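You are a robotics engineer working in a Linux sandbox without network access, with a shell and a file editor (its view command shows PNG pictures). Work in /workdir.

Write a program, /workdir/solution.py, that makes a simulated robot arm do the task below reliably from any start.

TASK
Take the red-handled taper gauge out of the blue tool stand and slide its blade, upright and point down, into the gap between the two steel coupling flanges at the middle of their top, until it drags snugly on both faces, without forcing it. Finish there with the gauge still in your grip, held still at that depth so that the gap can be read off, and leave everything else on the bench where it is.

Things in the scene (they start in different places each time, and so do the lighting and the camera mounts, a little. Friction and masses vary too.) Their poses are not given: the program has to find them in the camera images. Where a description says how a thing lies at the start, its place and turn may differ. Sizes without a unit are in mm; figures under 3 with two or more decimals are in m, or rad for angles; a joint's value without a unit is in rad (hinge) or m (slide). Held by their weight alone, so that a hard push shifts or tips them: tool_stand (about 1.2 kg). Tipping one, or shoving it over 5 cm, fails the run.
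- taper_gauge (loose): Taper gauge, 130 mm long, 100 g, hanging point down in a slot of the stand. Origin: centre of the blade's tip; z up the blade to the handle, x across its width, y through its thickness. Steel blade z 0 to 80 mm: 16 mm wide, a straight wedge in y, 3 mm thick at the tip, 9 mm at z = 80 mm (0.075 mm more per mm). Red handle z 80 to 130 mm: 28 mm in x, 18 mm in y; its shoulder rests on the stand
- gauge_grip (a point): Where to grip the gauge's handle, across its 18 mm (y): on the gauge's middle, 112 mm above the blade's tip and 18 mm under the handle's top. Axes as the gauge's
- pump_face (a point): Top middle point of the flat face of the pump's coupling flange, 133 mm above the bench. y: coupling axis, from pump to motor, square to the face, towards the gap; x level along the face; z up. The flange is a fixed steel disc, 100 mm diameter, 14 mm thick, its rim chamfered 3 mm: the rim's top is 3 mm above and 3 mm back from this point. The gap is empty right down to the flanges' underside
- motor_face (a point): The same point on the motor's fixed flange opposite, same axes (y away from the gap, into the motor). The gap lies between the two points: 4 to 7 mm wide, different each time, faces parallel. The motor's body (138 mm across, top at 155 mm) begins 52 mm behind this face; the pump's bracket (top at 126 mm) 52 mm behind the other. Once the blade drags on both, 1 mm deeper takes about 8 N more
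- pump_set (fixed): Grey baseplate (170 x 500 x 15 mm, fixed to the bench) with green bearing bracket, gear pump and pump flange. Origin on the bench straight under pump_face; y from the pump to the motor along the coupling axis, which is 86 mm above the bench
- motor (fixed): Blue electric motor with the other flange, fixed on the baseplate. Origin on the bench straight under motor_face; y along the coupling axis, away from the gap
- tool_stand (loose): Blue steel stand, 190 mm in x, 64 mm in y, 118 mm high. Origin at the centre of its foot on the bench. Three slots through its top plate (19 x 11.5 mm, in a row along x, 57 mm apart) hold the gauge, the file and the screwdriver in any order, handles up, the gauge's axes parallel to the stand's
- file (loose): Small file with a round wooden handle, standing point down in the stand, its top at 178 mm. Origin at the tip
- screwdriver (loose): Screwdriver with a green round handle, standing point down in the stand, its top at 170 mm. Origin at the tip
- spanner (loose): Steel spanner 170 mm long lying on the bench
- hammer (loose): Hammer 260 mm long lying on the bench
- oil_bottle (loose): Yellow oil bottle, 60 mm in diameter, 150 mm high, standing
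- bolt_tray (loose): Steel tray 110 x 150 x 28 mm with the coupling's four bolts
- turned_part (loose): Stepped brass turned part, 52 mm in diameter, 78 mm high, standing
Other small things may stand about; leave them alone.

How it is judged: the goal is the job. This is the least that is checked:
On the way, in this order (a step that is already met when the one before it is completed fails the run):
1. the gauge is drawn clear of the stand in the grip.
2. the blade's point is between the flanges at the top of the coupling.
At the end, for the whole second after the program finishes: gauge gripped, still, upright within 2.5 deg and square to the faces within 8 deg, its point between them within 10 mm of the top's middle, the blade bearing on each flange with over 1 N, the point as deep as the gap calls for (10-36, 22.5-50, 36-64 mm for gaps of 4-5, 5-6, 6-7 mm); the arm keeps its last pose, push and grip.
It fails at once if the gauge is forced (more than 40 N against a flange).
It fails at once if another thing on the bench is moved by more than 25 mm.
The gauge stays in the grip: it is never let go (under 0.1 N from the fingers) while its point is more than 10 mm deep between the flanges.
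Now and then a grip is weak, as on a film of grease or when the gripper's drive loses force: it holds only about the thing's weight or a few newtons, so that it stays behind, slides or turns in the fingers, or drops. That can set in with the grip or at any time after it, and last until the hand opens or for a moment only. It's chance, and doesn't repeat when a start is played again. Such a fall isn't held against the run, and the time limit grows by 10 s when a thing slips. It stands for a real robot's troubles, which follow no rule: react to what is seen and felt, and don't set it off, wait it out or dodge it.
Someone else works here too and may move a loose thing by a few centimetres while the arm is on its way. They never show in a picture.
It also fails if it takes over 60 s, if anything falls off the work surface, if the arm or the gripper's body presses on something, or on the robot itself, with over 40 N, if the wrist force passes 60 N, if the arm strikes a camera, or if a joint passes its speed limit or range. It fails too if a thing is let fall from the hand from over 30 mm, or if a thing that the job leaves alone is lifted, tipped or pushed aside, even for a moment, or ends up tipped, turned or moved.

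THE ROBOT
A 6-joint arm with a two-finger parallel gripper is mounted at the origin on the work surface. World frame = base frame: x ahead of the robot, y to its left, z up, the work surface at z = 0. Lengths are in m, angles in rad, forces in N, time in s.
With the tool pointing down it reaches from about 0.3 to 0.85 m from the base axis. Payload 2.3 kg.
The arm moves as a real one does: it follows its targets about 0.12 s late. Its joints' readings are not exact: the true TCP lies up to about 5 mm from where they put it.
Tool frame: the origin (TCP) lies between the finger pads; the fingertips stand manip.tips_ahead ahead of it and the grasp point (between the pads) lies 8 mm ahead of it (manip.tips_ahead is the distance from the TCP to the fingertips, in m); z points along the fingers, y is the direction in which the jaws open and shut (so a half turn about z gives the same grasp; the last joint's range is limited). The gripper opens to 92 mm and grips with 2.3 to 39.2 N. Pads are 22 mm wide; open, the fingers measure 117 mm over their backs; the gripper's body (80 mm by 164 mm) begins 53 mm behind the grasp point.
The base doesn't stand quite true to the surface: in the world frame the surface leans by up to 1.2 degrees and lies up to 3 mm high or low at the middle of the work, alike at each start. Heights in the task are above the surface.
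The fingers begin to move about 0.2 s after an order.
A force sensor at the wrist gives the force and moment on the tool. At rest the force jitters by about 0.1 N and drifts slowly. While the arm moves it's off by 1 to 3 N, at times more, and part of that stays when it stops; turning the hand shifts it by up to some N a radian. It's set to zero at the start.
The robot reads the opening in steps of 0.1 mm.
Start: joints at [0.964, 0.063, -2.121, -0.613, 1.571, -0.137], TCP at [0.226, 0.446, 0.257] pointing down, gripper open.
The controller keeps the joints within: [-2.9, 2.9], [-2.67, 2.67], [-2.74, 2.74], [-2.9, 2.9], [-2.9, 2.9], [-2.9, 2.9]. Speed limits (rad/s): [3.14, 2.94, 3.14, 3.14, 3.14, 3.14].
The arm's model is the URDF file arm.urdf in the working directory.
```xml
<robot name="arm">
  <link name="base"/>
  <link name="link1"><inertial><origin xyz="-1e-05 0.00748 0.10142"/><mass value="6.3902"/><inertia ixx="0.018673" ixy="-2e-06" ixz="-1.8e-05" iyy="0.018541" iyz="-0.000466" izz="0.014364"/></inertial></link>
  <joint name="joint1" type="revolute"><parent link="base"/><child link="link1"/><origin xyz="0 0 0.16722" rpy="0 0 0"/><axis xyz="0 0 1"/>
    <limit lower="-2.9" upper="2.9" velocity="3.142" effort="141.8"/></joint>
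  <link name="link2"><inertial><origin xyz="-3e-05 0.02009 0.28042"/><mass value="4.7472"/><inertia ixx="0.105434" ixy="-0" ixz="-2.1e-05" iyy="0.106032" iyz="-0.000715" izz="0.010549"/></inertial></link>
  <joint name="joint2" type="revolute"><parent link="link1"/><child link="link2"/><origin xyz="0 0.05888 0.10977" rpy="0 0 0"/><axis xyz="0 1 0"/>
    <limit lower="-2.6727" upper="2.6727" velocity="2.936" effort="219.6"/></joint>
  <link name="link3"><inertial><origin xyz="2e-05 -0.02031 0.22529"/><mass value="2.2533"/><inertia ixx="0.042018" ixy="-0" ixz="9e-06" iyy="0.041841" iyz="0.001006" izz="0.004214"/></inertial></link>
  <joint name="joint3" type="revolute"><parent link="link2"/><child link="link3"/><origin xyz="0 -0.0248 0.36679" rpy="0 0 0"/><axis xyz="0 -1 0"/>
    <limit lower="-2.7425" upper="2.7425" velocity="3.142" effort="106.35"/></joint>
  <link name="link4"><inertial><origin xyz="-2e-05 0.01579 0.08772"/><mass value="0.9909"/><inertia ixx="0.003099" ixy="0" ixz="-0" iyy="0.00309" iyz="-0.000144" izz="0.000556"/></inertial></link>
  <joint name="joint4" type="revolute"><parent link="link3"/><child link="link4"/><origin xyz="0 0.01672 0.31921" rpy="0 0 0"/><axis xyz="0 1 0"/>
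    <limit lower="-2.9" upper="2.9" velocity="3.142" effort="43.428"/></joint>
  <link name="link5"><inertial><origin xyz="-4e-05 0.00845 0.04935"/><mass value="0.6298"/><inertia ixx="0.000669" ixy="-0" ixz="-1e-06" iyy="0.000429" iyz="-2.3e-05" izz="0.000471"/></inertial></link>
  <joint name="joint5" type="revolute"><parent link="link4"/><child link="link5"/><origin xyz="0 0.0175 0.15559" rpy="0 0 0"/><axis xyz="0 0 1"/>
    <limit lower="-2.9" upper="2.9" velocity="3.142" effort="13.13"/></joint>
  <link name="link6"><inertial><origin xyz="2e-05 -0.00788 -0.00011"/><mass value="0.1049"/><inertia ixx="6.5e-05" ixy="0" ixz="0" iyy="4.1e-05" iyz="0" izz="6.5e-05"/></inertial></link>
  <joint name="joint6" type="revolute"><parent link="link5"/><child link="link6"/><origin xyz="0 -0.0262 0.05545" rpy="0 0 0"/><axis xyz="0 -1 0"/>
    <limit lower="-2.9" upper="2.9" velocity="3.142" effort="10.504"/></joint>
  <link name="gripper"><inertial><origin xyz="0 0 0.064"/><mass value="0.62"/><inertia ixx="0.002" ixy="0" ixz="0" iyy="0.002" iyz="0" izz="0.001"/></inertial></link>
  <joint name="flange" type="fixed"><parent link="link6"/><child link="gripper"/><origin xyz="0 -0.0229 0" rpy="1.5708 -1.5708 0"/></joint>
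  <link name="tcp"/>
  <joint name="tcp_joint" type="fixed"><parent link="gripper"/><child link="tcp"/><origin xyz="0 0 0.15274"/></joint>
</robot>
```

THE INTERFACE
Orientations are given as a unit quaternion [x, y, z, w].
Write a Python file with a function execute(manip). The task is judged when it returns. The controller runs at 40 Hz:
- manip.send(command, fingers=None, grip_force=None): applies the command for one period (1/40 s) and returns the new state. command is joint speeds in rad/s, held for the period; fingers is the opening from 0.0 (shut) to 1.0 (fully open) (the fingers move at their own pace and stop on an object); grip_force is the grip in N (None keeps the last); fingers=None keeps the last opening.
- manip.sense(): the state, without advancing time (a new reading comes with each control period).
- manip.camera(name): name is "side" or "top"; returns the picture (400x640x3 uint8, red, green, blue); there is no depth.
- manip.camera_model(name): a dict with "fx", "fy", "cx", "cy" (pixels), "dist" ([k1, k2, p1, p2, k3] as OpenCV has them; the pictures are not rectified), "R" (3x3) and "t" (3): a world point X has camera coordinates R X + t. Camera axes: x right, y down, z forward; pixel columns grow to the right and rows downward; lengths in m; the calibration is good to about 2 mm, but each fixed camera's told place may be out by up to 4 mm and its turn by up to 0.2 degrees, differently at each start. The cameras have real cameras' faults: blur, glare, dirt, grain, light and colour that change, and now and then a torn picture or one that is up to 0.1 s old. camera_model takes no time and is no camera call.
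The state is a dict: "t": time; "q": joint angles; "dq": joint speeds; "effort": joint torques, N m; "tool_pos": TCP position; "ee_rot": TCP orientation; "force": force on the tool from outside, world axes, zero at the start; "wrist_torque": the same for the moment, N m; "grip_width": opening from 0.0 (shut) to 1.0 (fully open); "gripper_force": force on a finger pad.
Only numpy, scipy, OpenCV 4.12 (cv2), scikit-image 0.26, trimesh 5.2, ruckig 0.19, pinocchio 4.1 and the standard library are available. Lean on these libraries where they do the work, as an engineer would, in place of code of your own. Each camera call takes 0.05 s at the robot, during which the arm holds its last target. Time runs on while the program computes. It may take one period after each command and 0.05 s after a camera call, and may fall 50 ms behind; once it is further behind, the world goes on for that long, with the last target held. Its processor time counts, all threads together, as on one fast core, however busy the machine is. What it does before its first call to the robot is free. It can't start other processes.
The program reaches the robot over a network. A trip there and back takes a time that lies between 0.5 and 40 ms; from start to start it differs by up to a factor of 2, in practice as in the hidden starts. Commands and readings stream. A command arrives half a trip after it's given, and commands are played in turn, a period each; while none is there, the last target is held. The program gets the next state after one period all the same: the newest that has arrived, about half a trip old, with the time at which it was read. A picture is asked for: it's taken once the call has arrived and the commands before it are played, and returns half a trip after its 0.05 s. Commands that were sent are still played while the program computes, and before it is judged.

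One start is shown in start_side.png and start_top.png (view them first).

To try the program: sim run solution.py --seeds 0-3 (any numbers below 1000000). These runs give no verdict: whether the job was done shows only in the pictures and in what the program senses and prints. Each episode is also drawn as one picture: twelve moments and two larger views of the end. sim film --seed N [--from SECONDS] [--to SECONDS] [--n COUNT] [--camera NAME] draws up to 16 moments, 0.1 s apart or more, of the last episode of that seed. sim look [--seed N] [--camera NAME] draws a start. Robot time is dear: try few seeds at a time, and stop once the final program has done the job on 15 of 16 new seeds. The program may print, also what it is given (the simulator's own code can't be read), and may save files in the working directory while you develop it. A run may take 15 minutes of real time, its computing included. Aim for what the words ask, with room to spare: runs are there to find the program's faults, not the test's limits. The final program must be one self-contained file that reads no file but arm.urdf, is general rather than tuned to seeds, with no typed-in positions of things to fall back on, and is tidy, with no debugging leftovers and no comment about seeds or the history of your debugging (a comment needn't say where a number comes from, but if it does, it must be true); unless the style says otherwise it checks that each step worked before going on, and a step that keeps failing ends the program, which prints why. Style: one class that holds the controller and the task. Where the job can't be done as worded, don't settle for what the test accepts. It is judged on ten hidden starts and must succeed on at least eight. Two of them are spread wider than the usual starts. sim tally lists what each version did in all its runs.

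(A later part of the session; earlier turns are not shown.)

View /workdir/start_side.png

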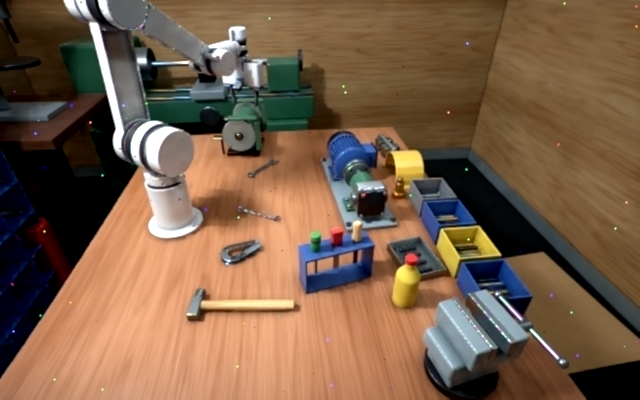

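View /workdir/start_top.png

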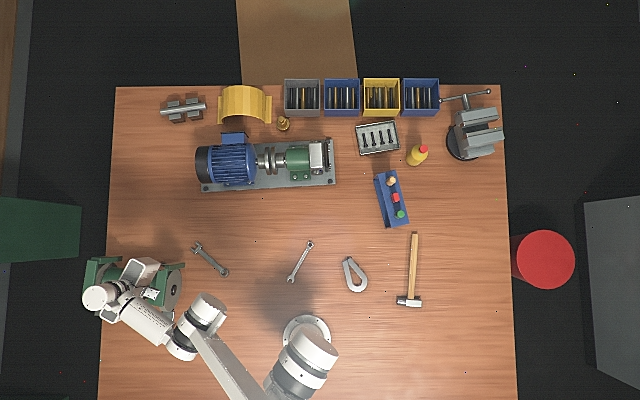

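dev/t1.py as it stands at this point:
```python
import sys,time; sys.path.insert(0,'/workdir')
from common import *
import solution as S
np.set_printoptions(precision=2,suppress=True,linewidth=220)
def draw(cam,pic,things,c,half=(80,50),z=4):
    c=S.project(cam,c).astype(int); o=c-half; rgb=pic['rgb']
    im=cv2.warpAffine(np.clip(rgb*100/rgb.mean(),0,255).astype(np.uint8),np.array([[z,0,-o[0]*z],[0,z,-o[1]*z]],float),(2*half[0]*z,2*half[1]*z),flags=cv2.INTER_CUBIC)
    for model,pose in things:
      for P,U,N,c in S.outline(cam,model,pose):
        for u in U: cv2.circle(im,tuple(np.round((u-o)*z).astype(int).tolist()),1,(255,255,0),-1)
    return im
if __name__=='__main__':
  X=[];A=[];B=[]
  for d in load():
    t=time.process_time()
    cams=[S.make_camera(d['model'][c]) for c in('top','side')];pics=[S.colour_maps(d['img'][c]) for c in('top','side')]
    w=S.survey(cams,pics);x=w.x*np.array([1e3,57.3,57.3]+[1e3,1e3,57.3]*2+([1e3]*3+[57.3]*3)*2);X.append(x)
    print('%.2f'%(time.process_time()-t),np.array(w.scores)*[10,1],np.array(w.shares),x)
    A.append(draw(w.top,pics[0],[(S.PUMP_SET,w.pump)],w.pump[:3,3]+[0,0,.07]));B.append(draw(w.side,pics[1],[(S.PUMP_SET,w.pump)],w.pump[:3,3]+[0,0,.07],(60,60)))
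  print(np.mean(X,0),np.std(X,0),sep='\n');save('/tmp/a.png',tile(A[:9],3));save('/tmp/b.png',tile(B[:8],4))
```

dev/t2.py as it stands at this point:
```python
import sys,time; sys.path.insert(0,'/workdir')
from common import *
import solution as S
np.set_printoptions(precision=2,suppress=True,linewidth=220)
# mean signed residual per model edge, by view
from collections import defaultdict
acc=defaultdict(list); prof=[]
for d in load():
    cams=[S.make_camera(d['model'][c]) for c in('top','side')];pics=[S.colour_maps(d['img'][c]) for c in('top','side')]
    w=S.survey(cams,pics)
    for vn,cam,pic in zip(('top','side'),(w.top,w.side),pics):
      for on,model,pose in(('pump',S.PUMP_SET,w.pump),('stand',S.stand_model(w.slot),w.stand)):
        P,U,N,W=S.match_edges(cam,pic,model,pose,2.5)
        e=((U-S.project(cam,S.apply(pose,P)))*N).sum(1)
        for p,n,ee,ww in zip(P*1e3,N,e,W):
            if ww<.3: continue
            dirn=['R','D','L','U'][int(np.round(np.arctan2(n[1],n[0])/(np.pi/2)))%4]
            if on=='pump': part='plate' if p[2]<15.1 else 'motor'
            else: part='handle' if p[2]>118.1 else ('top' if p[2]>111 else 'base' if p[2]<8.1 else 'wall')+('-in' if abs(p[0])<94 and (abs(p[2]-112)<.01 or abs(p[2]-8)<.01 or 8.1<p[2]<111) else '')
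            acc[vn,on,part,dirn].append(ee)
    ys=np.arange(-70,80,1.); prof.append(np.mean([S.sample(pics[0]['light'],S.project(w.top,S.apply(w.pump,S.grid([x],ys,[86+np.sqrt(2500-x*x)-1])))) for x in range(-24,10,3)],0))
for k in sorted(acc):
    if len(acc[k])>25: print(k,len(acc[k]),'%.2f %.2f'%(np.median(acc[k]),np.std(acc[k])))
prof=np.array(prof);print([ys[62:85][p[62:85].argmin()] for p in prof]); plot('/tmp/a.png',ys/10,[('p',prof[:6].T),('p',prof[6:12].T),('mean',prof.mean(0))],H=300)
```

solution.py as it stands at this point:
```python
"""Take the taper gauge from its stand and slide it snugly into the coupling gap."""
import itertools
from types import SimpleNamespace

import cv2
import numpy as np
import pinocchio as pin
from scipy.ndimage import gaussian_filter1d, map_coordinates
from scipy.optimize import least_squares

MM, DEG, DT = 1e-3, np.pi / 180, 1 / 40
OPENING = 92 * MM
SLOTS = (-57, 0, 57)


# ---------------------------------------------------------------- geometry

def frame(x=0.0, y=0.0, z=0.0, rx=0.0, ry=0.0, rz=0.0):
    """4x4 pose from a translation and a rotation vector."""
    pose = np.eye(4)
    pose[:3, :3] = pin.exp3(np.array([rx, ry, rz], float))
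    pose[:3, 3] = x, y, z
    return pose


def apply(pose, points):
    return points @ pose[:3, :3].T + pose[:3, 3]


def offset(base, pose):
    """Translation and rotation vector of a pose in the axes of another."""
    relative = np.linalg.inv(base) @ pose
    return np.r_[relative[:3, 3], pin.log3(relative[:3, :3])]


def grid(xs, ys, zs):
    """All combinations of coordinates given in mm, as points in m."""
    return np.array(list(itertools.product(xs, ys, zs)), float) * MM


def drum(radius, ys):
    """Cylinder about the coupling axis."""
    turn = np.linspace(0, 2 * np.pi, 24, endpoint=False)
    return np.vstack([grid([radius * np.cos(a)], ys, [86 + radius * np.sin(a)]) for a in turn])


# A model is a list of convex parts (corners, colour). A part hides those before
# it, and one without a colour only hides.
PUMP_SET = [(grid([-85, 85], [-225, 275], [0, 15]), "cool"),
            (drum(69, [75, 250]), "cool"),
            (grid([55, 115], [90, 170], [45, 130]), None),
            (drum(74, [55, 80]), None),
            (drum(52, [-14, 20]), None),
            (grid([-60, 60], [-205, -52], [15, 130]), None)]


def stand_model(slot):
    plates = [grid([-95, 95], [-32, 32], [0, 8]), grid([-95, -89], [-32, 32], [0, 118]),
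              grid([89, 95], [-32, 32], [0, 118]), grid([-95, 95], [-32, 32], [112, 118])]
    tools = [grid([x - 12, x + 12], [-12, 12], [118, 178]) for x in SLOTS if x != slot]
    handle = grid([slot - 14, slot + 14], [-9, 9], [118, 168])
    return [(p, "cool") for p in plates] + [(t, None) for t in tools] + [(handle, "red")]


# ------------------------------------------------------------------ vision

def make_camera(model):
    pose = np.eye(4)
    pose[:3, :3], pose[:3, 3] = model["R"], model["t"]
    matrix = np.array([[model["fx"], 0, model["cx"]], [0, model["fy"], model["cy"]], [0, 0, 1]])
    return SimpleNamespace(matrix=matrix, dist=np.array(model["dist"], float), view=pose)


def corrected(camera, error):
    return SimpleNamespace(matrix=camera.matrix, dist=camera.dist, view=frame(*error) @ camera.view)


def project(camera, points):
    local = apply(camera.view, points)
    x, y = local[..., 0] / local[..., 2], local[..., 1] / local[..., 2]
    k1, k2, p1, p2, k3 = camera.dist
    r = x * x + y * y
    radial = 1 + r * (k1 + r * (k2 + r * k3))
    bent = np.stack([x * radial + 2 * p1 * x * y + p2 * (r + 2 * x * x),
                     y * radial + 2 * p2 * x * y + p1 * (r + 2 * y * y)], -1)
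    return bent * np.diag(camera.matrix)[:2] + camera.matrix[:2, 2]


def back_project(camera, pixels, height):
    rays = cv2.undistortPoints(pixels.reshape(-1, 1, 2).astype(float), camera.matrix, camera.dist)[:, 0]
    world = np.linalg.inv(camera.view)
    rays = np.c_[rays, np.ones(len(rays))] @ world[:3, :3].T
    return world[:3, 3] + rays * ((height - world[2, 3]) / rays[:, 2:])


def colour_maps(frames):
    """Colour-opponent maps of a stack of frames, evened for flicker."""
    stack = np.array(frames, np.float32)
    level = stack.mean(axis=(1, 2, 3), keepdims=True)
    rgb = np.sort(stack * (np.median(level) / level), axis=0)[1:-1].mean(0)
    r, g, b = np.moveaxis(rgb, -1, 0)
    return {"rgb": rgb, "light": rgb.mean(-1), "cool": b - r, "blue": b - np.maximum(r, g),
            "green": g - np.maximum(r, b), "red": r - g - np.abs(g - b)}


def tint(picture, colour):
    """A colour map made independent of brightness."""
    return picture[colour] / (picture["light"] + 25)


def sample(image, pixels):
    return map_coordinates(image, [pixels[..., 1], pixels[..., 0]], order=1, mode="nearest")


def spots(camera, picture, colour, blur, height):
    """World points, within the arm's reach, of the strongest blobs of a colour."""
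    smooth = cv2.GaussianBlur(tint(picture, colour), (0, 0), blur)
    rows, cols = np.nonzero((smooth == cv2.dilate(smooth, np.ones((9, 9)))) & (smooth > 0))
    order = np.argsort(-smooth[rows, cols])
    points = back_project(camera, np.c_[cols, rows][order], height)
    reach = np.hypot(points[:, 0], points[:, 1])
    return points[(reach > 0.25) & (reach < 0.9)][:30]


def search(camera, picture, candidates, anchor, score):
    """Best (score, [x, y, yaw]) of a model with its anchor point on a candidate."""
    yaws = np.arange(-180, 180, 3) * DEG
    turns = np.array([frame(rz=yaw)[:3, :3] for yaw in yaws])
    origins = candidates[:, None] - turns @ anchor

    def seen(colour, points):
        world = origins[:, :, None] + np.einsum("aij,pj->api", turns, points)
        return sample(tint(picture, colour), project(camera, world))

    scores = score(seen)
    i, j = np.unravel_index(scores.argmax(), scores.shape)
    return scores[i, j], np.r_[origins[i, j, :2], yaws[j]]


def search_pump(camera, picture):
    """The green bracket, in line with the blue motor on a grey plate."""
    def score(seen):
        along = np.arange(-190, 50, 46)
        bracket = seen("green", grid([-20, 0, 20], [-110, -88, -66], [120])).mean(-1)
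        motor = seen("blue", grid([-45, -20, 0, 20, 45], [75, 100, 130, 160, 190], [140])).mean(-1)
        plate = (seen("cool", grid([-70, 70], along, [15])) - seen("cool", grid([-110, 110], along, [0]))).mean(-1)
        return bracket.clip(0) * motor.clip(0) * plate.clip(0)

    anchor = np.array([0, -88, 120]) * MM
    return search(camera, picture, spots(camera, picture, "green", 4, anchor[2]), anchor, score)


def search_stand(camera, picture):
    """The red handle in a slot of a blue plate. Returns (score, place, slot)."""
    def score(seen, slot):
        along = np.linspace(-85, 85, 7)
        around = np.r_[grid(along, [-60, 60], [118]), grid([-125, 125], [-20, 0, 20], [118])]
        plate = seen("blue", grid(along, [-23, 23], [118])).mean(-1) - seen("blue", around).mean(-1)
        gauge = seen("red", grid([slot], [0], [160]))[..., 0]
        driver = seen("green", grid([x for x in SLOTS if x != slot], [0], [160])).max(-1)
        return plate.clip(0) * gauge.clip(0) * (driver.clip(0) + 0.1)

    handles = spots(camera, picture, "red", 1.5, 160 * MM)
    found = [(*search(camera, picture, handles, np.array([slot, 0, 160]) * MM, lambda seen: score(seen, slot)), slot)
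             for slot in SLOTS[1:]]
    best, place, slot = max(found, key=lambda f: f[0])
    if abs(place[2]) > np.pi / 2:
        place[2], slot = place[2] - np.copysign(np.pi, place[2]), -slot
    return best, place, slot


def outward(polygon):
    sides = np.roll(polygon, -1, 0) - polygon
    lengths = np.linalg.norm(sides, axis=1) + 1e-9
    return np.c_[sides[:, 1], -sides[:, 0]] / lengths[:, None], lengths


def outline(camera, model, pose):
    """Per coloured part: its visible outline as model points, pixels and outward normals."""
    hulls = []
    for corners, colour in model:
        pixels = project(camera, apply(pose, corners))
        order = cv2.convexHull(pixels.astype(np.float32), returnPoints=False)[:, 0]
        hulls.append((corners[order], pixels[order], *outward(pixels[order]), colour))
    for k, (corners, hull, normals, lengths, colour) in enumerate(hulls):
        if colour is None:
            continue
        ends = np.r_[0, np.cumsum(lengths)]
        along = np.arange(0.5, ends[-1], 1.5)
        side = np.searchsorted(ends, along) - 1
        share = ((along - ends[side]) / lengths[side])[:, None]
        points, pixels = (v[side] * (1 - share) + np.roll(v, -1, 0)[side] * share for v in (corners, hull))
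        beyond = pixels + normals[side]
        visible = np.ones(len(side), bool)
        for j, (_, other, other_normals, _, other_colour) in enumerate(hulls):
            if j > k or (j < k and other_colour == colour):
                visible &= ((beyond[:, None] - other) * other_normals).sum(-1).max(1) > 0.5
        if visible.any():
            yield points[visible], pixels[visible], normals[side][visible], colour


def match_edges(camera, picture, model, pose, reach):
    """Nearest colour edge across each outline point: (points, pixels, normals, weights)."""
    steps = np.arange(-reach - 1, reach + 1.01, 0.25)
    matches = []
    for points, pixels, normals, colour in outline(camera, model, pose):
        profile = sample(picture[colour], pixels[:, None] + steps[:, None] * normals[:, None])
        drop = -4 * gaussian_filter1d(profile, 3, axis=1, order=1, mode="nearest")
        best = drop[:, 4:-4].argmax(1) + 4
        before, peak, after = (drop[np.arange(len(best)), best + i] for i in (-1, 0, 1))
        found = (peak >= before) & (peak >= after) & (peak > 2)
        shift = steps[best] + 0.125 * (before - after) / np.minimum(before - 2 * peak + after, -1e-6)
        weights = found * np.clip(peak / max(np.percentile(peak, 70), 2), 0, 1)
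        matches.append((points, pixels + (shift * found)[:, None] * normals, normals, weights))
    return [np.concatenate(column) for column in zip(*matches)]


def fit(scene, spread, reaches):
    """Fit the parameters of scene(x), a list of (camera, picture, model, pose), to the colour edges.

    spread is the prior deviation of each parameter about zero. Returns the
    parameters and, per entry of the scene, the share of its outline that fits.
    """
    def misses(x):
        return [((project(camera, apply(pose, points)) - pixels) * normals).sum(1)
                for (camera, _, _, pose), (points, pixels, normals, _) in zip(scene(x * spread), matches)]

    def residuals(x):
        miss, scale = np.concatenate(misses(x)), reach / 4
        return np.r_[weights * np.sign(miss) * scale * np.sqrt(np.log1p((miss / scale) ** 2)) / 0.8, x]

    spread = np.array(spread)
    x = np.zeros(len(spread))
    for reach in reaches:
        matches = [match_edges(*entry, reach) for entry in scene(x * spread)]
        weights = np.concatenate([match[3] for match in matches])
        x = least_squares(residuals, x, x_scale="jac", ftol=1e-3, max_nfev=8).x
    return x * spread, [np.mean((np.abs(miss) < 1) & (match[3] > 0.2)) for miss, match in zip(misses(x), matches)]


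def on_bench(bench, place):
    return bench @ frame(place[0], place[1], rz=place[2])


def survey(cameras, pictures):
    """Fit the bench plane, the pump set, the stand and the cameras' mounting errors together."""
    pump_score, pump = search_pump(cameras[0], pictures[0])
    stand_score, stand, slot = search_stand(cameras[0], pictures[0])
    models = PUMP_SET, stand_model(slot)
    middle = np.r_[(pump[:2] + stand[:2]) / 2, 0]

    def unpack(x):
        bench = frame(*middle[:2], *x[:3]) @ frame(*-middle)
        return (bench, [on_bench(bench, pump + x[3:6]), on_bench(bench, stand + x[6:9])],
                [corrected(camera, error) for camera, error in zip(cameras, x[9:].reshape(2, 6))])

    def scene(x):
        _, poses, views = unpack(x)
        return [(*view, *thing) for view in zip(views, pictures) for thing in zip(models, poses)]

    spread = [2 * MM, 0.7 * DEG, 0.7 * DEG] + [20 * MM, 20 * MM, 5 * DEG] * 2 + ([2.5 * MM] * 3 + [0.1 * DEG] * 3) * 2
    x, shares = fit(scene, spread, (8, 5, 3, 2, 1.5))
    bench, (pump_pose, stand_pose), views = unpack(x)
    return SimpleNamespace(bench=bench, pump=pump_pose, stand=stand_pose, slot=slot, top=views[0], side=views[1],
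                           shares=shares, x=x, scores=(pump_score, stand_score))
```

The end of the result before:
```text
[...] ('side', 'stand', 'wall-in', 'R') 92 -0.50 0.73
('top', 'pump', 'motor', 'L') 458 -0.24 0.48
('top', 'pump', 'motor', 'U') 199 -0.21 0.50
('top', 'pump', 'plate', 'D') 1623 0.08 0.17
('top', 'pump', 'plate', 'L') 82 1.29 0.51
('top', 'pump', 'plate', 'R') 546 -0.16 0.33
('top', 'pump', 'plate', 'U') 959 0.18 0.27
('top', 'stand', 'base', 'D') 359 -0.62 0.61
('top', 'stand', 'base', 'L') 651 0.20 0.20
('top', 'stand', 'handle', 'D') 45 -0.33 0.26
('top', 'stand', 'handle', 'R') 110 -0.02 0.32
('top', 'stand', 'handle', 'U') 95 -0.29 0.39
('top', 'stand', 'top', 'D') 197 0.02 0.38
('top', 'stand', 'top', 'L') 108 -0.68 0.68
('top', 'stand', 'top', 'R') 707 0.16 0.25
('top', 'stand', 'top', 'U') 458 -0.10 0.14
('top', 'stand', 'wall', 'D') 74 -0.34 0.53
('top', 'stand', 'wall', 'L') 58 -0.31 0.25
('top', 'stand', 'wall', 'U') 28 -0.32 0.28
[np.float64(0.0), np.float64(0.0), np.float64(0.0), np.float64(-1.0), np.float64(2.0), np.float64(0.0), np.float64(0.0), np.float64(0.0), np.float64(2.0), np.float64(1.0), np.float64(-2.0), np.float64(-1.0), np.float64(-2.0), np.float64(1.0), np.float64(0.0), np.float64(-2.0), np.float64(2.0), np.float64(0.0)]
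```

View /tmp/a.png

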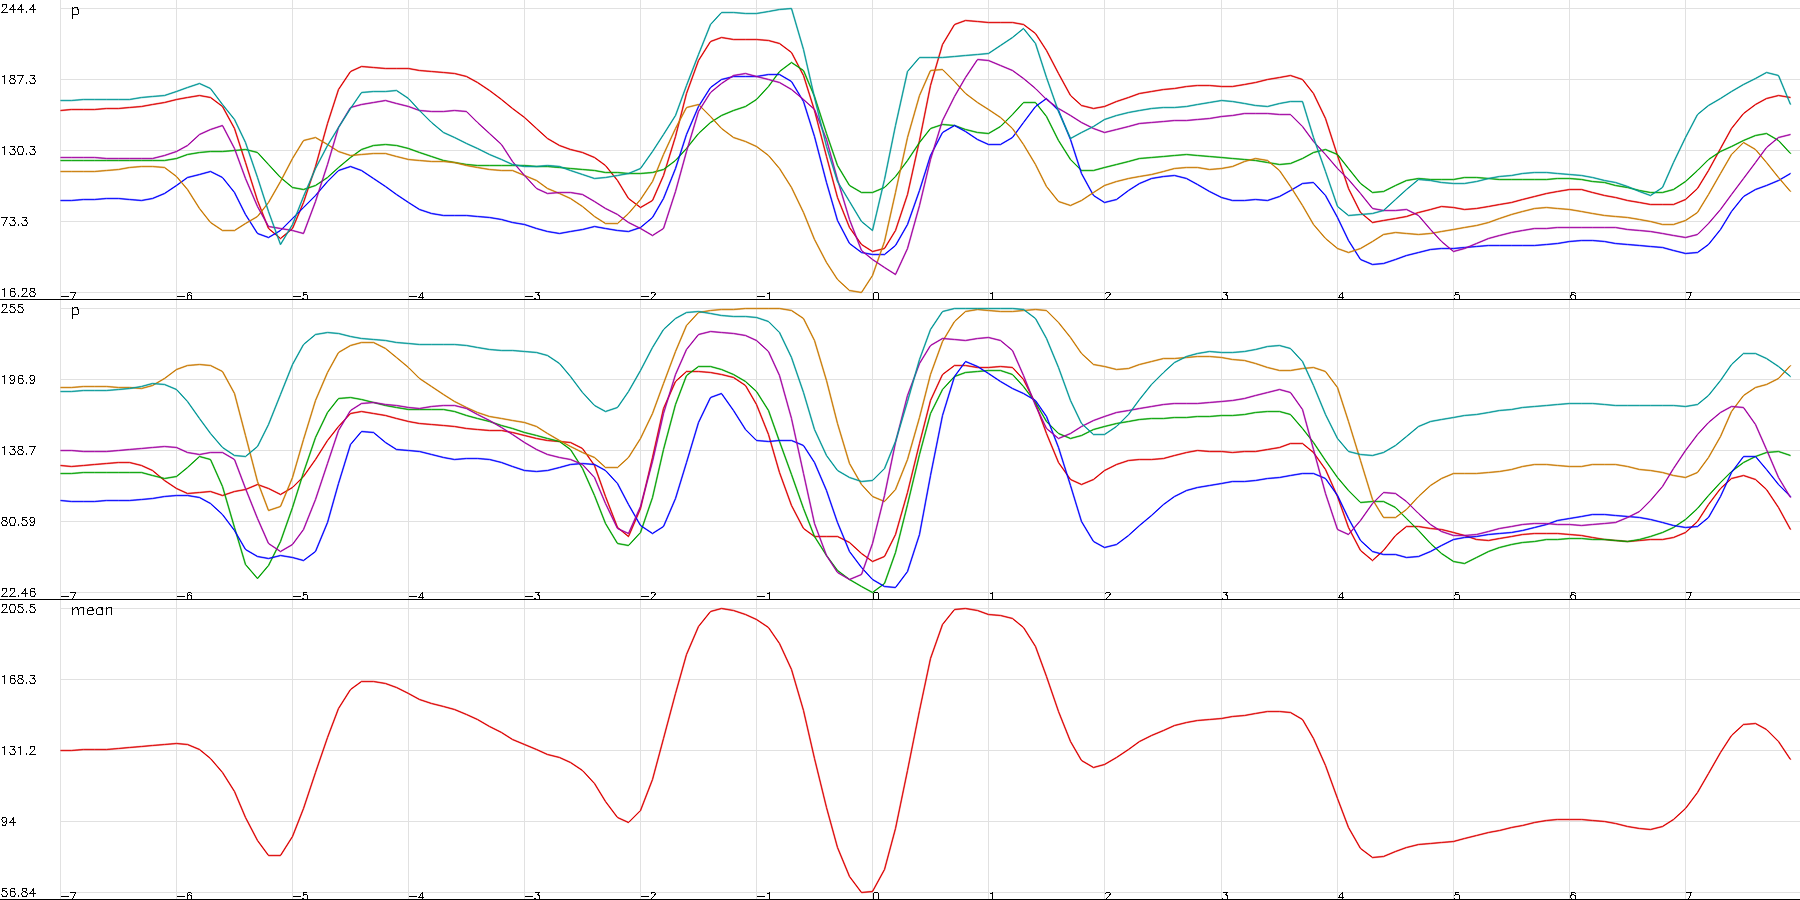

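```bash
cd /workdir; python - <<'E'
s=open('solution.py').read()
s=s.replace("[-225, 275]","[-220, 280]").replace("drum(69, [75, 250])","drum(67, [78, 252])")
s=s.replace("""[0, 8]), grid([-95, -89], [-32, 32], [0, 118]),
              grid([89, 95], [-32, 32], [0, 118]), grid([-95, 95], [-32, 32], [112, 118])]""","""[0, 5]), grid([-95, -91], [-32, 32], [0, 118]),
              grid([91, 95], [-32, 32], [0, 118]), grid([-95, 95], [-32, 32], [113, 118])]""")
a=s.index("def search(camera");b=s.index("def outward")
s=s[:a]+'''def search(camera, picture, candidates, anchor, score):
    """Best (score, [x, y, yaw]) of a model whose anchor point lies near one of the candidates."""
    def best(places, yaws):
        turns = np.array([frame(rz=yaw)[:3, :3] for yaw in yaws])
        origins = places[:, None] - turns @ anchor

        def seen(colour, points):
            world = origins[:, :, None] + points @ turns.transpose(0, 2, 1)
            return sample(tint(picture, colour), project(camera, world))

        scores = score(seen)
        i, j = np.unravel_index(scores.argmax(), scores.shape)
        return scores[i, j], places[i], np.r_[origins[i, j, :2], yaws[j]]

    if not len(candidates):
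        return 0.0, np.zeros(3)
    _, spot, place = best(candidates, np.arange(-180, 180, 4) * DEG)
    near = np.arange(-25, 26, 5)
    top, _, place = best(spot + grid(near, near, [0]), place[2] + np.arange(-24, 25, 1.5) * DEG)
    return top, place


def search_pump(camera, picture):
    """The green bracket, in line with the blue motor on a grey plate."""
    def score(seen):
        along, across = np.linspace(-210, 270, 13), [-60, -20, 20, 60]
        inside = np.r_[grid([-76, 76], along, [15]), grid(across, [-211], [15])]
        outside = np.r_[grid([-98, 98], along, [15]), grid(across, [-232], [15])]
        bracket = seen("green", grid([-20, 0, 20], [-120, -90, -60], [120])).mean(-1)
        motor = seen("blue", grid([-45, 0, 45], [75, 130, 190], [140])).mean(-1)
        plate = (seen("cool", inside).clip(None, 0.1) - seen("cool", outside).clip(None, 0.1)).mean(-1)
        return np.sqrt(bracket.clip(0) * motor.clip(0)) * plate.clip(0)

    anchor = np.array([0, -90, 110]) * MM
    return search(camera, picture, spots(camera, picture, "green", 4, anchor[2]), anchor, score)


def search_stand(camera, picture):
    """The red handle in a slot of a blue plate. Returns (score, place, slot)."""
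    def score(seen, slot):
        along = np.linspace(-85, 85, 7)
        around = np.r_[grid(along, [-42, 42], [118]), grid([-110, 110], [-20, 0, 20], [118])]
        plate = seen("blue", grid(along, [-24, 24], [118])).mean(-1) - seen("blue", around).mean(-1)
        gauge = seen("red", grid([slot], [0], [160]))[..., 0]
        driver = seen("green", grid([x for x in SLOTS if x != slot], [0], [160])).max(-1)
        return plate.clip(0) * gauge.clip(0) * (driver.clip(0) + 0.1)

    handles = spots(camera, picture, "red", 1.5, 160 * MM)
    found = [(*search(camera, picture, handles, np.array([slot, 0, 160]) * MM, lambda seen: score(seen, slot)), slot)
             for slot in SLOTS[1:]]
    best, place, slot = max(found, key=lambda f: f[0])
    if np.cos(place[2]) < 0:
        place[2], slot = place[2] + np.pi, -slot
    return best, place, slot


'''+s[b:]
open('solution.py','w').write(s)
E
cd dev; sed -i 's/abs(p\[2\]-112)/abs(p[2]-113)/; s/abs(p\[2\]-8)/abs(p[2]-5)/; s/8\.1/5.1/g' t2.py; OMP_NUM_THREADS=1 python t1.py;OMP_NUM_THREADS=1 python t2.py
```

```text
0.30 [1.35 0.18] [1.   0.96 0.89 0.97] [-1.43 -0.89 -0.63  0.88 -0.65 -0.29 -4.03 -0.78 -1.92  0.3   0.45  2.18 -0.01 -0.02 -0.08  0.12 -0.17  0.31 -0.03  0.08  0.04]
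0.29 [0.94 0.26] [0.99 1.   0.76 0.96] [-0.71 -1.01 -0.44  1.12 -2.38  0.01  0.19  4.58 -1.32  2.14  0.27 -0.95  0.01  0.05 -0.04  0.07  0.48  2.95 -0.06  0.04  0.03]
0.28 [1.67 0.35] [1.   1.   0.79 0.88] [ 1.51 -0.84 -0.6  -2.3   0.5   0.72 -2.7   5.07  0.64  1.51  1.04 -1.59 -0.03  0.04 -0.03  0.93 -1.71  1.    0.02  0.06  0.01]
0.26 [1.59 0.25] [1.   0.99 0.89 0.98] [-1.61 -0.95 -0.24 -4.29  2.29 -0.02  2.97  1.53  0.05  0.7   0.6   1.79 -0.02  0.02  0.05  0.26  0.1   1.03 -0.03 -0.03 -0.04]
0.28 [1.19 0.28] [1.   1.   0.82 0.97] [ 0.47 -1.07 -0.4   2.37  2.56 -1.16  2.16  4.61 -1.57  2.34  0.73 -1.64 -0.01  0.07 -0.02  0.62 -0.69  2.59 -0.01  0.04  0.01]
0.28 [0.82 0.27] [1.   0.87 0.45 0.86] [-1.09 -0.92 -0.35  0.61 -2.87  0.63  4.84 -0.67 -0.5   1.93  0.11  2.47  0.01  0.06  0.06 -0.28 -1.65  1.16  0.02 -0.06 -0.02]
0.27 [1.36 0.3 ] [1.   0.93 0.91 0.93] [ 1.79 -1.53 -0.12 -3.52  4.54 -0.29  1.93  5.11 -1.04  2.39 -0.05 -2.2   0.01  0.06  0.01 -0.18 -1.86  1.83 -0.01 -0.01 -0.01]
0.28 [1.33 0.36] [1.   0.99 0.66 0.97] [ 1.26 -1.58 -0.28 -4.46  6.16 -0.26 -0.97 -2.29  1.25  1.6  -0.45 -2.04  0.04  0.01 -0.01 -0.56 -0.8   1.43 -0.06 -0.01  0.02]
0.30 [1.29 0.37] [1.   0.94 0.6  0.95] [-0.22 -1.46 -0.15  5.93 -1.14  0.92  1.75 -0.93  0.44  1.73  0.24 -2.19  0.    0.01 -0.05  0.31  1.17  2.82 -0.11  0.06  0.03]
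0.28 [1.02 0.17] [0.96 0.88 0.92 0.96] [-1.99 -0.97 -0.31 -2.31  4.58  0.26  0.88  2.94 -2.21  3.05 -1.5   0.25  0.06  0.09 -0.03 -2.04  0.93  4.03 -0.05 -0.04  0.02]
0.27 [1.48 0.25] [0.98 1.   0.83 0.98] [-0.23 -1.42 -0.31  4.61  3.12  1.55 -1.48  3.77 -2.13  3.02  1.35 -0.08 -0.02  0.06  0.07  1.05 -1.65  2.82 -0.03 -0.02 -0.03]
0.30 [0.53 0.06] [1.   0.99 0.87 0.94] [ 0.98 -0.87 -0.61  4.52  0.58  1.11  2.89  2.74  1.07  1.36  1.41  0.42 -0.04  0.03  0.03  1.22 -2.64  0.2   0.05  0.02 -0.03]
0.29 [1.5  0.21] [1.   0.84 0.59 0.95] [ 0.41 -0.97 -0.24  0.48 -2.26 -1.21 -1.82  1.01 -2.56 -0.09 -0.25  0.09  0.02 -0.01  0.05 -0.27 -0.49 -0.51 -0.02 -0.05 -0.02]
0.27 [1.01 0.39] [0.98 0.86 0.62 0.9 ] [-0.01 -1.81 -0.41 -4.2   4.37  0.1  -3.45 -3.13 -1.    0.86 -1.03 -1.11  0.07 -0.    0.   -1.13  0.58  1.31 -0.09 -0.04  0.01]
0.29 [1.1  0.15] [0.99 0.83 0.62 0.85] [-0.73 -1.02 -0.31 -0.18  2.19  0.82  1.05  1.28 -0.39  1.27  0.33 -1.84  0.    0.02 -0.03  0.31  1.68  2.78 -0.09  0.03  0.02]
0.31 [1.21 0.23] [1.   0.96 0.78 0.96] [-0.66 -0.99 -0.28  0.88  4.39  1.07  2.95  1.64 -0.85  2.14  0.07 -0.66 -0.02  0.07 -0.02 -0.03  0.2   2.78 -0.02  0.03 -0.01]
0.28 [1.75 0.38] [0.97 0.82 0.77 0.97] [-0.94 -1.09 -0.2   7.92 -2.43  0.04  3.16  1.52  0.83  2.78  1.85 -1.49 -0.05  0.08 -0.07  1.85  0.51  4.01 -0.04  0.11  0.04]
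0.27 [1.33 0.3 ] [1.   1.   0.79 0.96] [ 0.03 -1.52 -0.24  2.69 -2.41  0.57  2.43  0.37  0.62  1.01  1.82 -0.29 -0.03 -0.01 -0.03  1.78 -0.6   1.06 -0.05  0.08  0.03]
[-0.18 -1.16 -0.34  0.6   1.17  0.25  0.71  1.58 -0.59  1.67  0.39 -0.49 -0.    0.04 -0.01  0.22 -0.37  1.87 -0.03  0.02  0.01]
[1.05 0.29 0.15 3.56 2.91 0.73 2.49 2.44 1.18 0.87 0.88 1.44 0.03 0.03 0.04 0.93 1.16 1.26 0.04 0.05 0.02]
('side', 'pump', 'motor', 'L') 280 -0.50 0.70
('side', 'pump', 'motor', 'R') 119 -0.43 0.62
('side', 'pump', 'motor', 'U') 297 -1.39 0.70
('side', 'pump', 'plate', 'D') 452 -0.47 1.05
('side', 'pump', 'plate', 'L') 842 0.10 0.59
('side', 'pump', 'plate', 'R') 450 0.22 0.67
('side', 'pump', 'plate', 'U') 50 0.46 0.78
('side', 'stand', 'base', 'D') 849 -0.10 0.38
('side', 'stand', 'base', 'L') 345 -0.13 0.67
('side', 'stand', 'base', 'R') 53 -0.56 0.71
('side', 'stand', 'base-in', 'U') 695 -0.29 0.35
('side', 'stand', 'handle', 'D') 127 -1.01 0.44
('side', 'stand', 'handle', 'L') 391 -0.24 0.55
('side', 'stand', 'handle', 'R') 687 -0.07 0.48
('side', 'stand', 'handle', 'U') 514 -0.11 0.60
('side', 'stand', 'top', 'L') 37 0.29 0.42
('side', 'stand', 'top-in', 'D') 710 -0.04 0.33
('side', 'stand', 'wall', 'L') 337 -0.05 0.70
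('side', 'stand', 'wall', 'R') 356 -0.23 0.63
('side', 'stand', 'wall-in', 'L') 93 -0.72 0.74
('side', 'stand', 'wall-in', 'R') 96 0.08 0.72
('top', 'pump', 'motor', 'L') 446 -0.00 0.29
('top', 'pump', 'motor', 'U') 143 -0.07 0.39
('top', 'pump', 'plate', 'D') 1630 0.06 0.16
('top', 'pump', 'plate', 'L') 100 0.41 0.31
('top', 'pump', 'plate', 'R') 549 0.02 0.26
('top', 'pump', 'plate', 'U') 976 0.10 0.25
('top', 'stand', 'base', 'D') 357 -0.64 0.62
('top', 'stand', 'base', 'L') 639 0.09 0.20
('top', 'stand', 'handle', 'D') 149 -0.32 0.36
('top', 'stand', 'handle', 'L') 112 -0.61 0.66
('top', 'stand', 'handle', 'R') 806 0.05 0.26
('top', 'stand', 'handle', 'U') 548 -0.11 0.20
('top', 'stand', 'top', 'D') 82 0.10 0.13
('top', 'stand', 'wall', 'D') 83 -0.35 0.44
('top', 'stand', 'wall', 'L') 50 -0.38 0.23
('top', 'stand', 'wall', 'U') 38 -0.27 0.28
[np.float64(4.0), np.float64(3.0), np.float64(4.0), np.float64(3.0), np.float64(5.0), np.float64(4.0), np.float64(4.0), np.float64(4.0), np.float64(3.0), np.float64(5.0), np.float64(3.0), np.float64(4.0), np.float64(3.0), np.float64(2.0), np.float64(4.0), np.float64(3.0), np.float64(4.0), np.float64(4.0)]
```

```bash
cd /workdir; python - <<'E'
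s=open('solution.py').read()
s=s.replace('''    models = PUMP_SET, stand_model(slot)
''','''    between = np.linalg.inv(on_bench(np.eye(4), pump)) @ on_bench(np.eye(4), stand)
    screen = apply(between, grid([-103, 103], [-40, 40], [0, 150]))
    models = PUMP_SET + [(screen, None)], stand_model(slot)
''').replace("drum(67, [78, 252])","drum(66, [78, 252])")
open('dev/vision_part.py','w').write(s)
E
cat > dev/task_part.py <<'E'


# -------------------------------------------------------------------- task

class GaugeTask:
    def __init__(self, manip):
        self.manip = manip
        self.arm = pin.buildModelFromUrdf("arm.urdf")
        self.data = self.arm.createData()
        self.tcp = self.arm.getFrameId("tcp")
        self.state = manip.sense()
        self.joints = np.array(self.state["q"])
        self.mount = frame(z=120 * MM, rx=np.pi)
        self.zero = np.zeros(6)
        self.scene = None

    def pose_at(self, joints):
        pin.framesForwardKinematics(self.arm, self.data, joints)
        return self.data.oMf[self.tcp].homogeneous @ np.linalg.inv(self.mount)

    def target(self):
        return self.pose_at(self.joints)

    def actual(self):
        return self.pose_at(np.array(self.state["q"]))

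    def step(self, pose, opening=None, grip=None):
        goal, joints = pose @ self.mount, self.joints.copy()
        for _ in range(2):
            jacobian = pin.computeFrameJacobian(self.arm, self.data, joints, self.tcp, pin.LOCAL)
            joints += np.linalg.solve(jacobian, offset(self.pose_at(joints) @ self.mount, goal))
        speeds = (joints - self.joints) / DT
        speeds /= max(1.0, np.abs(speeds).max() / 2.3)
        self.joints = self.joints + speeds * DT
        self.state = self.manip.send(speeds, fingers=None if opening is None else opening / OPENING, grip_force=grip)

    def hold(self, seconds, **fingers):
        pose, readings = self.target(), []
        for _ in range(round(seconds / DT)):
            self.step(pose, **fingers)
            readings.append(np.r_[self.state["force"], self.state["wrist_torque"]])
        return np.array(readings)

    def tare(self, seconds=0.5):
        self.zero = self.hold(seconds)[-10:].mean(0)

    def load(self):
        wrench = np.r_[self.state["force"], self.state["wrist_torque"]] - self.zero
        return (wrench.reshape(2, 3) @ self.target()[:3, :3]).ravel()

    def path(self, goal, speed, least=0.4):
        start = self.target()
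        way = offset(start, goal)
        count = round(max(least, np.linalg.norm(way[:3]) / speed, np.linalg.norm(way[3:]) / 0.7) / DT)
        for u in np.arange(1, count + 1) / count:
            yield start @ frame(*way * u ** 3 * (10 - 15 * u + 6 * u * u))

    def move(self, goal, speed, **fingers):
        for pose in self.path(goal, speed):
            self.step(pose, **fingers)

    def picture(self, name, count=5):
        return colour_maps([self.manip.camera(name) for _ in range(count)])

    def run(self):
        names = "top", "side"
        sc = self.scene = survey([make_camera(self.manip.camera_model(n)) for n in names], [self.picture(n) for n in names])
        G = sc.stand @ frame(sc.slot * MM, 0, 38 * MM)
        self.move(G @ frame(z=90 * MM), 0.33, opening=50 * MM, grip=39)
        self.move(G @ frame(z=60 * MM), 0.1)
        self.hold(.2); self.picture("side")
        self.move(G, 0.06)
        self.tare(); self.picture("side")
        pose = self.target(); w = 44 * MM
        for i in range(110):
            w = max(w - 15 * MM * DT, 0)
            f = self.load()[3] / 0.17
            pose = pose @ frame(y=np.clip(np.sign(f) * max(abs(f) - .09, 0) * 40 * MM, -8 * MM, 8 * MM) * DT * (1 if self.state["grip_width"] * OPENING > 19 * MM else .1))
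            self.step(pose, opening=w)
        self.hold(.3, opening=0)
        print("grasp shift", offset(G, self.actual())[:3] / MM, self.state["grip_width"] * 92, self.state["gripper_force"], self.load())
        side = np.zeros(2)
        for pose in self.path(self.target() @ frame(z=150 * MM), 0.08):
            l = self.load(); f = np.array([-l[4], l[3]]) / .22
            side += np.clip(np.sign(f) * np.maximum(np.abs(f) - .2, 0) * 3 * MM, -6 * MM, 6 * MM) * DT
            self.step(pose @ frame(*side))
        self.hold(.4); print("lift", side / MM, self.load()); self.picture("side")
        face = sc.pump @ frame(z=133 * MM)
        self.move(face @ frame(y=-27 * MM, z=55 * MM), 0.25)
        self.move(face @ frame(y=-27 * MM, z=18 * MM), 0.08)
        self.tare(); self.picture("side")
        self.move(face @ frame(y=-27 * MM, z=-7 * MM), 0.03)
        self.tare(.4)
        pose = self.target()
        for i in range(120):
            pose = pose @ frame(y=8 * MM * DT); self.step(pose)
            if self.load()[3] / .27 < -.3: break
        y = offset(face, self.actual())[1]
        print("touch", y / MM)
        self.hold(.5)
        print("rest", offset(face, self.actual())[1] / MM, self.load())
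        self.move(face @ frame(y=y - 3 * MM, z=-7 * MM), .03)
        self.move(face @ frame(y=y - 3 * MM, z=12 * MM), .04)
        self.move(face @ frame(y=y + (14 + 1.8 + 2.75) * MM, z=12 * MM), .04)
        self.tare(); pose = self.target()
        for i in range(700):
            l = self.load()
            pose = pose @ frame(y=np.clip(l[3] / .27 * .6 * MM, -3 * MM, 3 * MM) * DT, z=-5 * MM * DT); self.step(pose)
            if l[2] > 2.5: break
        print("drag", offset(face, self.actual())[:3] / MM)
        self.hold(1.5); print(self.load()); self.picture("side")
        for d in (frame(y=.3 * MM), frame(y=-.6 * MM), frame(y=.3 * MM), frame(rz=.5 * DEG), frame(rz=-1 * DEG), frame(rz=.5 * DEG)):
            self.move(self.target() @ d, 1); self.hold(.7); print(offset(face, self.actual()) * [1e3, 1e3, 1e3, 57.3, 57.3, 57.3], self.load())


def execute(manip):
    np.set_printoptions(precision=3, suppress=True)
    GaugeTask(manip).run()
E
cat > dev/log_part.py <<'E'


_execute = execute
def execute(manip):
    import pickle, time, sys, traceback
    L=[];PIC=[];T=[]
    _step=GaugeTask.step; _pic=GaugeTask.picture; _init=GaugeTask.__init__
    def init(self,m): _init(self,m); T.append(self)
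    def step(self,*a,**k):
        _step(self,*a,**k); f=sys._getframe(1); tag=f.f_code.co_name+'<'+f.f_back.f_code.co_name
        L.append(dict(self.state,qc=self.joints.copy(),mount=self.mount,zero=self.zero,tag=tag))
    def pic(self,name,*a,**k):
        p=_pic(self,name,*a,**k); PIC.append(dict(name=name,rgb=p['rgb'],t=self.state['t'],pose=self.actual(),mount=self.mount,tag=sys._getframe(1).f_code.co_name)); return p
    GaugeTask.step=step;GaugeTask.picture=pic;GaugeTask.__init__=init
    try: _execute(manip)
    finally:
        n='/workdir/dev/logs/%d.pkl'%(time.time()*100%1e8); print('log',n)
        pickle.dump(dict(L=L,PIC=PIC,scene=T[0].scene,model={c:manip.camera_model(c) for c in('top','side')}),open(n,'wb'))
E
mkdir -p dev/logs; cat dev/vision_part.py dev/task_part.py dev/log_part.py > dev/exp2.py; sim run dev/exp2.py --seeds 0-2
```

```text
seed 0: ran (34.83 s, 0.32 s of it while the program computed)
  peaks (forces smoothed over 0.04 s; joint_speed as a share of its limit): {'wrist_N': 3.91, 'joint_speed': 0.5}
  printed:
    grasp shift [ 0.363 -0.475  0.442] 17.85693748638641 38.97997319698334 [ 0.144 -0.214 -0.513 -0.011 -0.001  0.006]
    lift [0. 0.] [ 0.019  0.118 -0.991 -0.006 -0.003  0.005]
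    touch -18.20336525774912
    rest -17.891547362124538 [ 0.019 -2.628 -0.447 -0.793  0.025  0.017]
    drag [  0.96   -0.463 -16.96 ]
    [ 0.87   0.584  4.535  0.123 -0.253  0.052]
    [  0.7    -0.529 -17.827  -0.013  -0.096  -0.038] [ 1.34   0.707  4.909  0.193 -0.376  0.05 ]
    [  0.604  -0.522 -17.89   -0.028  -0.078   0.032] [ 1.685  0.552  4.601  0.152 -0.449  0.045]
    [  0.582  -0.544 -17.915   0.     -0.079  -0.013] [ 1.548  0.922  4.387  0.246 -0.429  0.045]
    [  0.479  -0.555 -17.984  -0.005  -0.06    0.485] [ 1.926  1.534  4.25   0.389 -0.487  0.006]
    [  0.477  -0.584 -17.944  -0.031  -0.061  -0.501] [ 1.987  0.81   3.779  0.23  -0.493  0.105]
    [  0.472  -0.512 -17.985  -0.016  -0.06   -0.006] [ 1.615  0.54   3.938  0.137 -0.464  0.056]
    log /workdir/dev/logs/21976644.pkl
seed 1: ran (38.91 s, 0.31 s of it while the program computed)
  peaks (forces smoothed over 0.04 s; joint_speed as a share of its limit): {'wrist_N': 4.06, 'joint_speed': 0.51}
  printed:
    grasp shift [ 0.39  -1.373  0.51 ] 17.85693748638641 38.997865319252014 [-0.154  0.188 -1.115  0.001  0.005  0.004]
    lift [0. 0.] [ 0.361  0.016 -1.513 -0.007  0.006  0.003]
    touch -20.94122785797265
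    rest -20.614247286302284 [ 0.091 -2.949  0.113 -0.917  0.078  0.016]
    drag [  0.994  -2.476 -33.996]
    [ 0.683  0.53   4.673  0.089 -0.263  0.042]
    [  0.651  -2.488 -35.002   0.003  -0.087  -0.022] [ 1.255  0.495  4.957  0.076 -0.413  0.042]
    [  0.59   -2.539 -35.051   0.002  -0.074   0.025] [ 1.494  0.689  4.919  0.112 -0.499  0.039]
    [  0.598  -2.526 -35.053   0.002  -0.076   0.003] [ 1.555  0.611  4.894  0.117 -0.488  0.058]
    [  0.558  -2.484 -35.081   0.005  -0.069   0.5  ] [ 1.575  0.834  4.296  0.179 -0.485 -0.011]
    [  0.531  -2.564 -35.076  -0.007  -0.069  -0.501] [ 1.479  0.698  2.39   0.123 -0.482  0.107]
    [  0.505  -2.532 -35.074  -0.003  -0.066  -0.001] [ 1.634  0.779  1.428  0.184 -0.508  0.044]
    log /workdir/dev/logs/21977026.pkl
seed 2: ran (41.03 s, 0.38 s of it while the program computed)
  peaks (forces smoothed over 0.04 s; joint_speed as a share of its limit): {'wrist_N': 6.4, 'joint_speed': 0.62}
  printed:
    grasp shift [ 0.261 -0.727  0.602] 17.85693748638641 38.995399475097656 [ 0.281  0.27   0.13   0.052 -0.045  0.003]
    lift [0.015 0.015] [ 0.162 -0.536 -1.387  0.005  0.009 -0.001]
    touch -21.531654351392536
    rest -21.15881561836147 [-0.064 -3.702  0.507 -1.009  0.063  0.028]
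    drag [  1.074  -2.497 -46.592]
    [ 2.045 -2.185  3.77  -0.555 -0.5    0.041]
    [  0.553  -2.236 -47.516   0.003  -0.078  -0.006] [ 2.623 -4.472  4.341 -1.113 -0.655  0.053]
    [  0.598  -2.257 -47.488   0.002  -0.081   0.016] [ 2.625 -4.334  4.272 -1.102 -0.646  0.051]
    [  0.57   -2.263 -47.527  -0.001  -0.076   0.018] [ 2.713 -4.209  4.184 -1.106 -0.656  0.047]
    [  0.508  -2.192 -47.541   0.011  -0.066   0.515] [ 2.853 -4.155  3.693 -1.063 -0.695  0.006]
    [  0.463  -2.258 -47.583   0.001  -0.062  -0.416] [ 2.637 -5.295  3.894 -1.311 -0.618  0.107]
    [  0.471  -2.227 -47.57    0.008  -0.06    0.027] [ 2.663 -4.674  3.957 -1.174 -0.653  0.048]
    log /workdir/dev/logs/21977320.pkl
seed 0 drawn, picture: /workdir/pics/film_23_0.png
seed 1 drawn, picture: /workdir/pics/film_23_1.png
seed 2 drawn, picture: /workdir/pics/film_23_2.png
3 run
```

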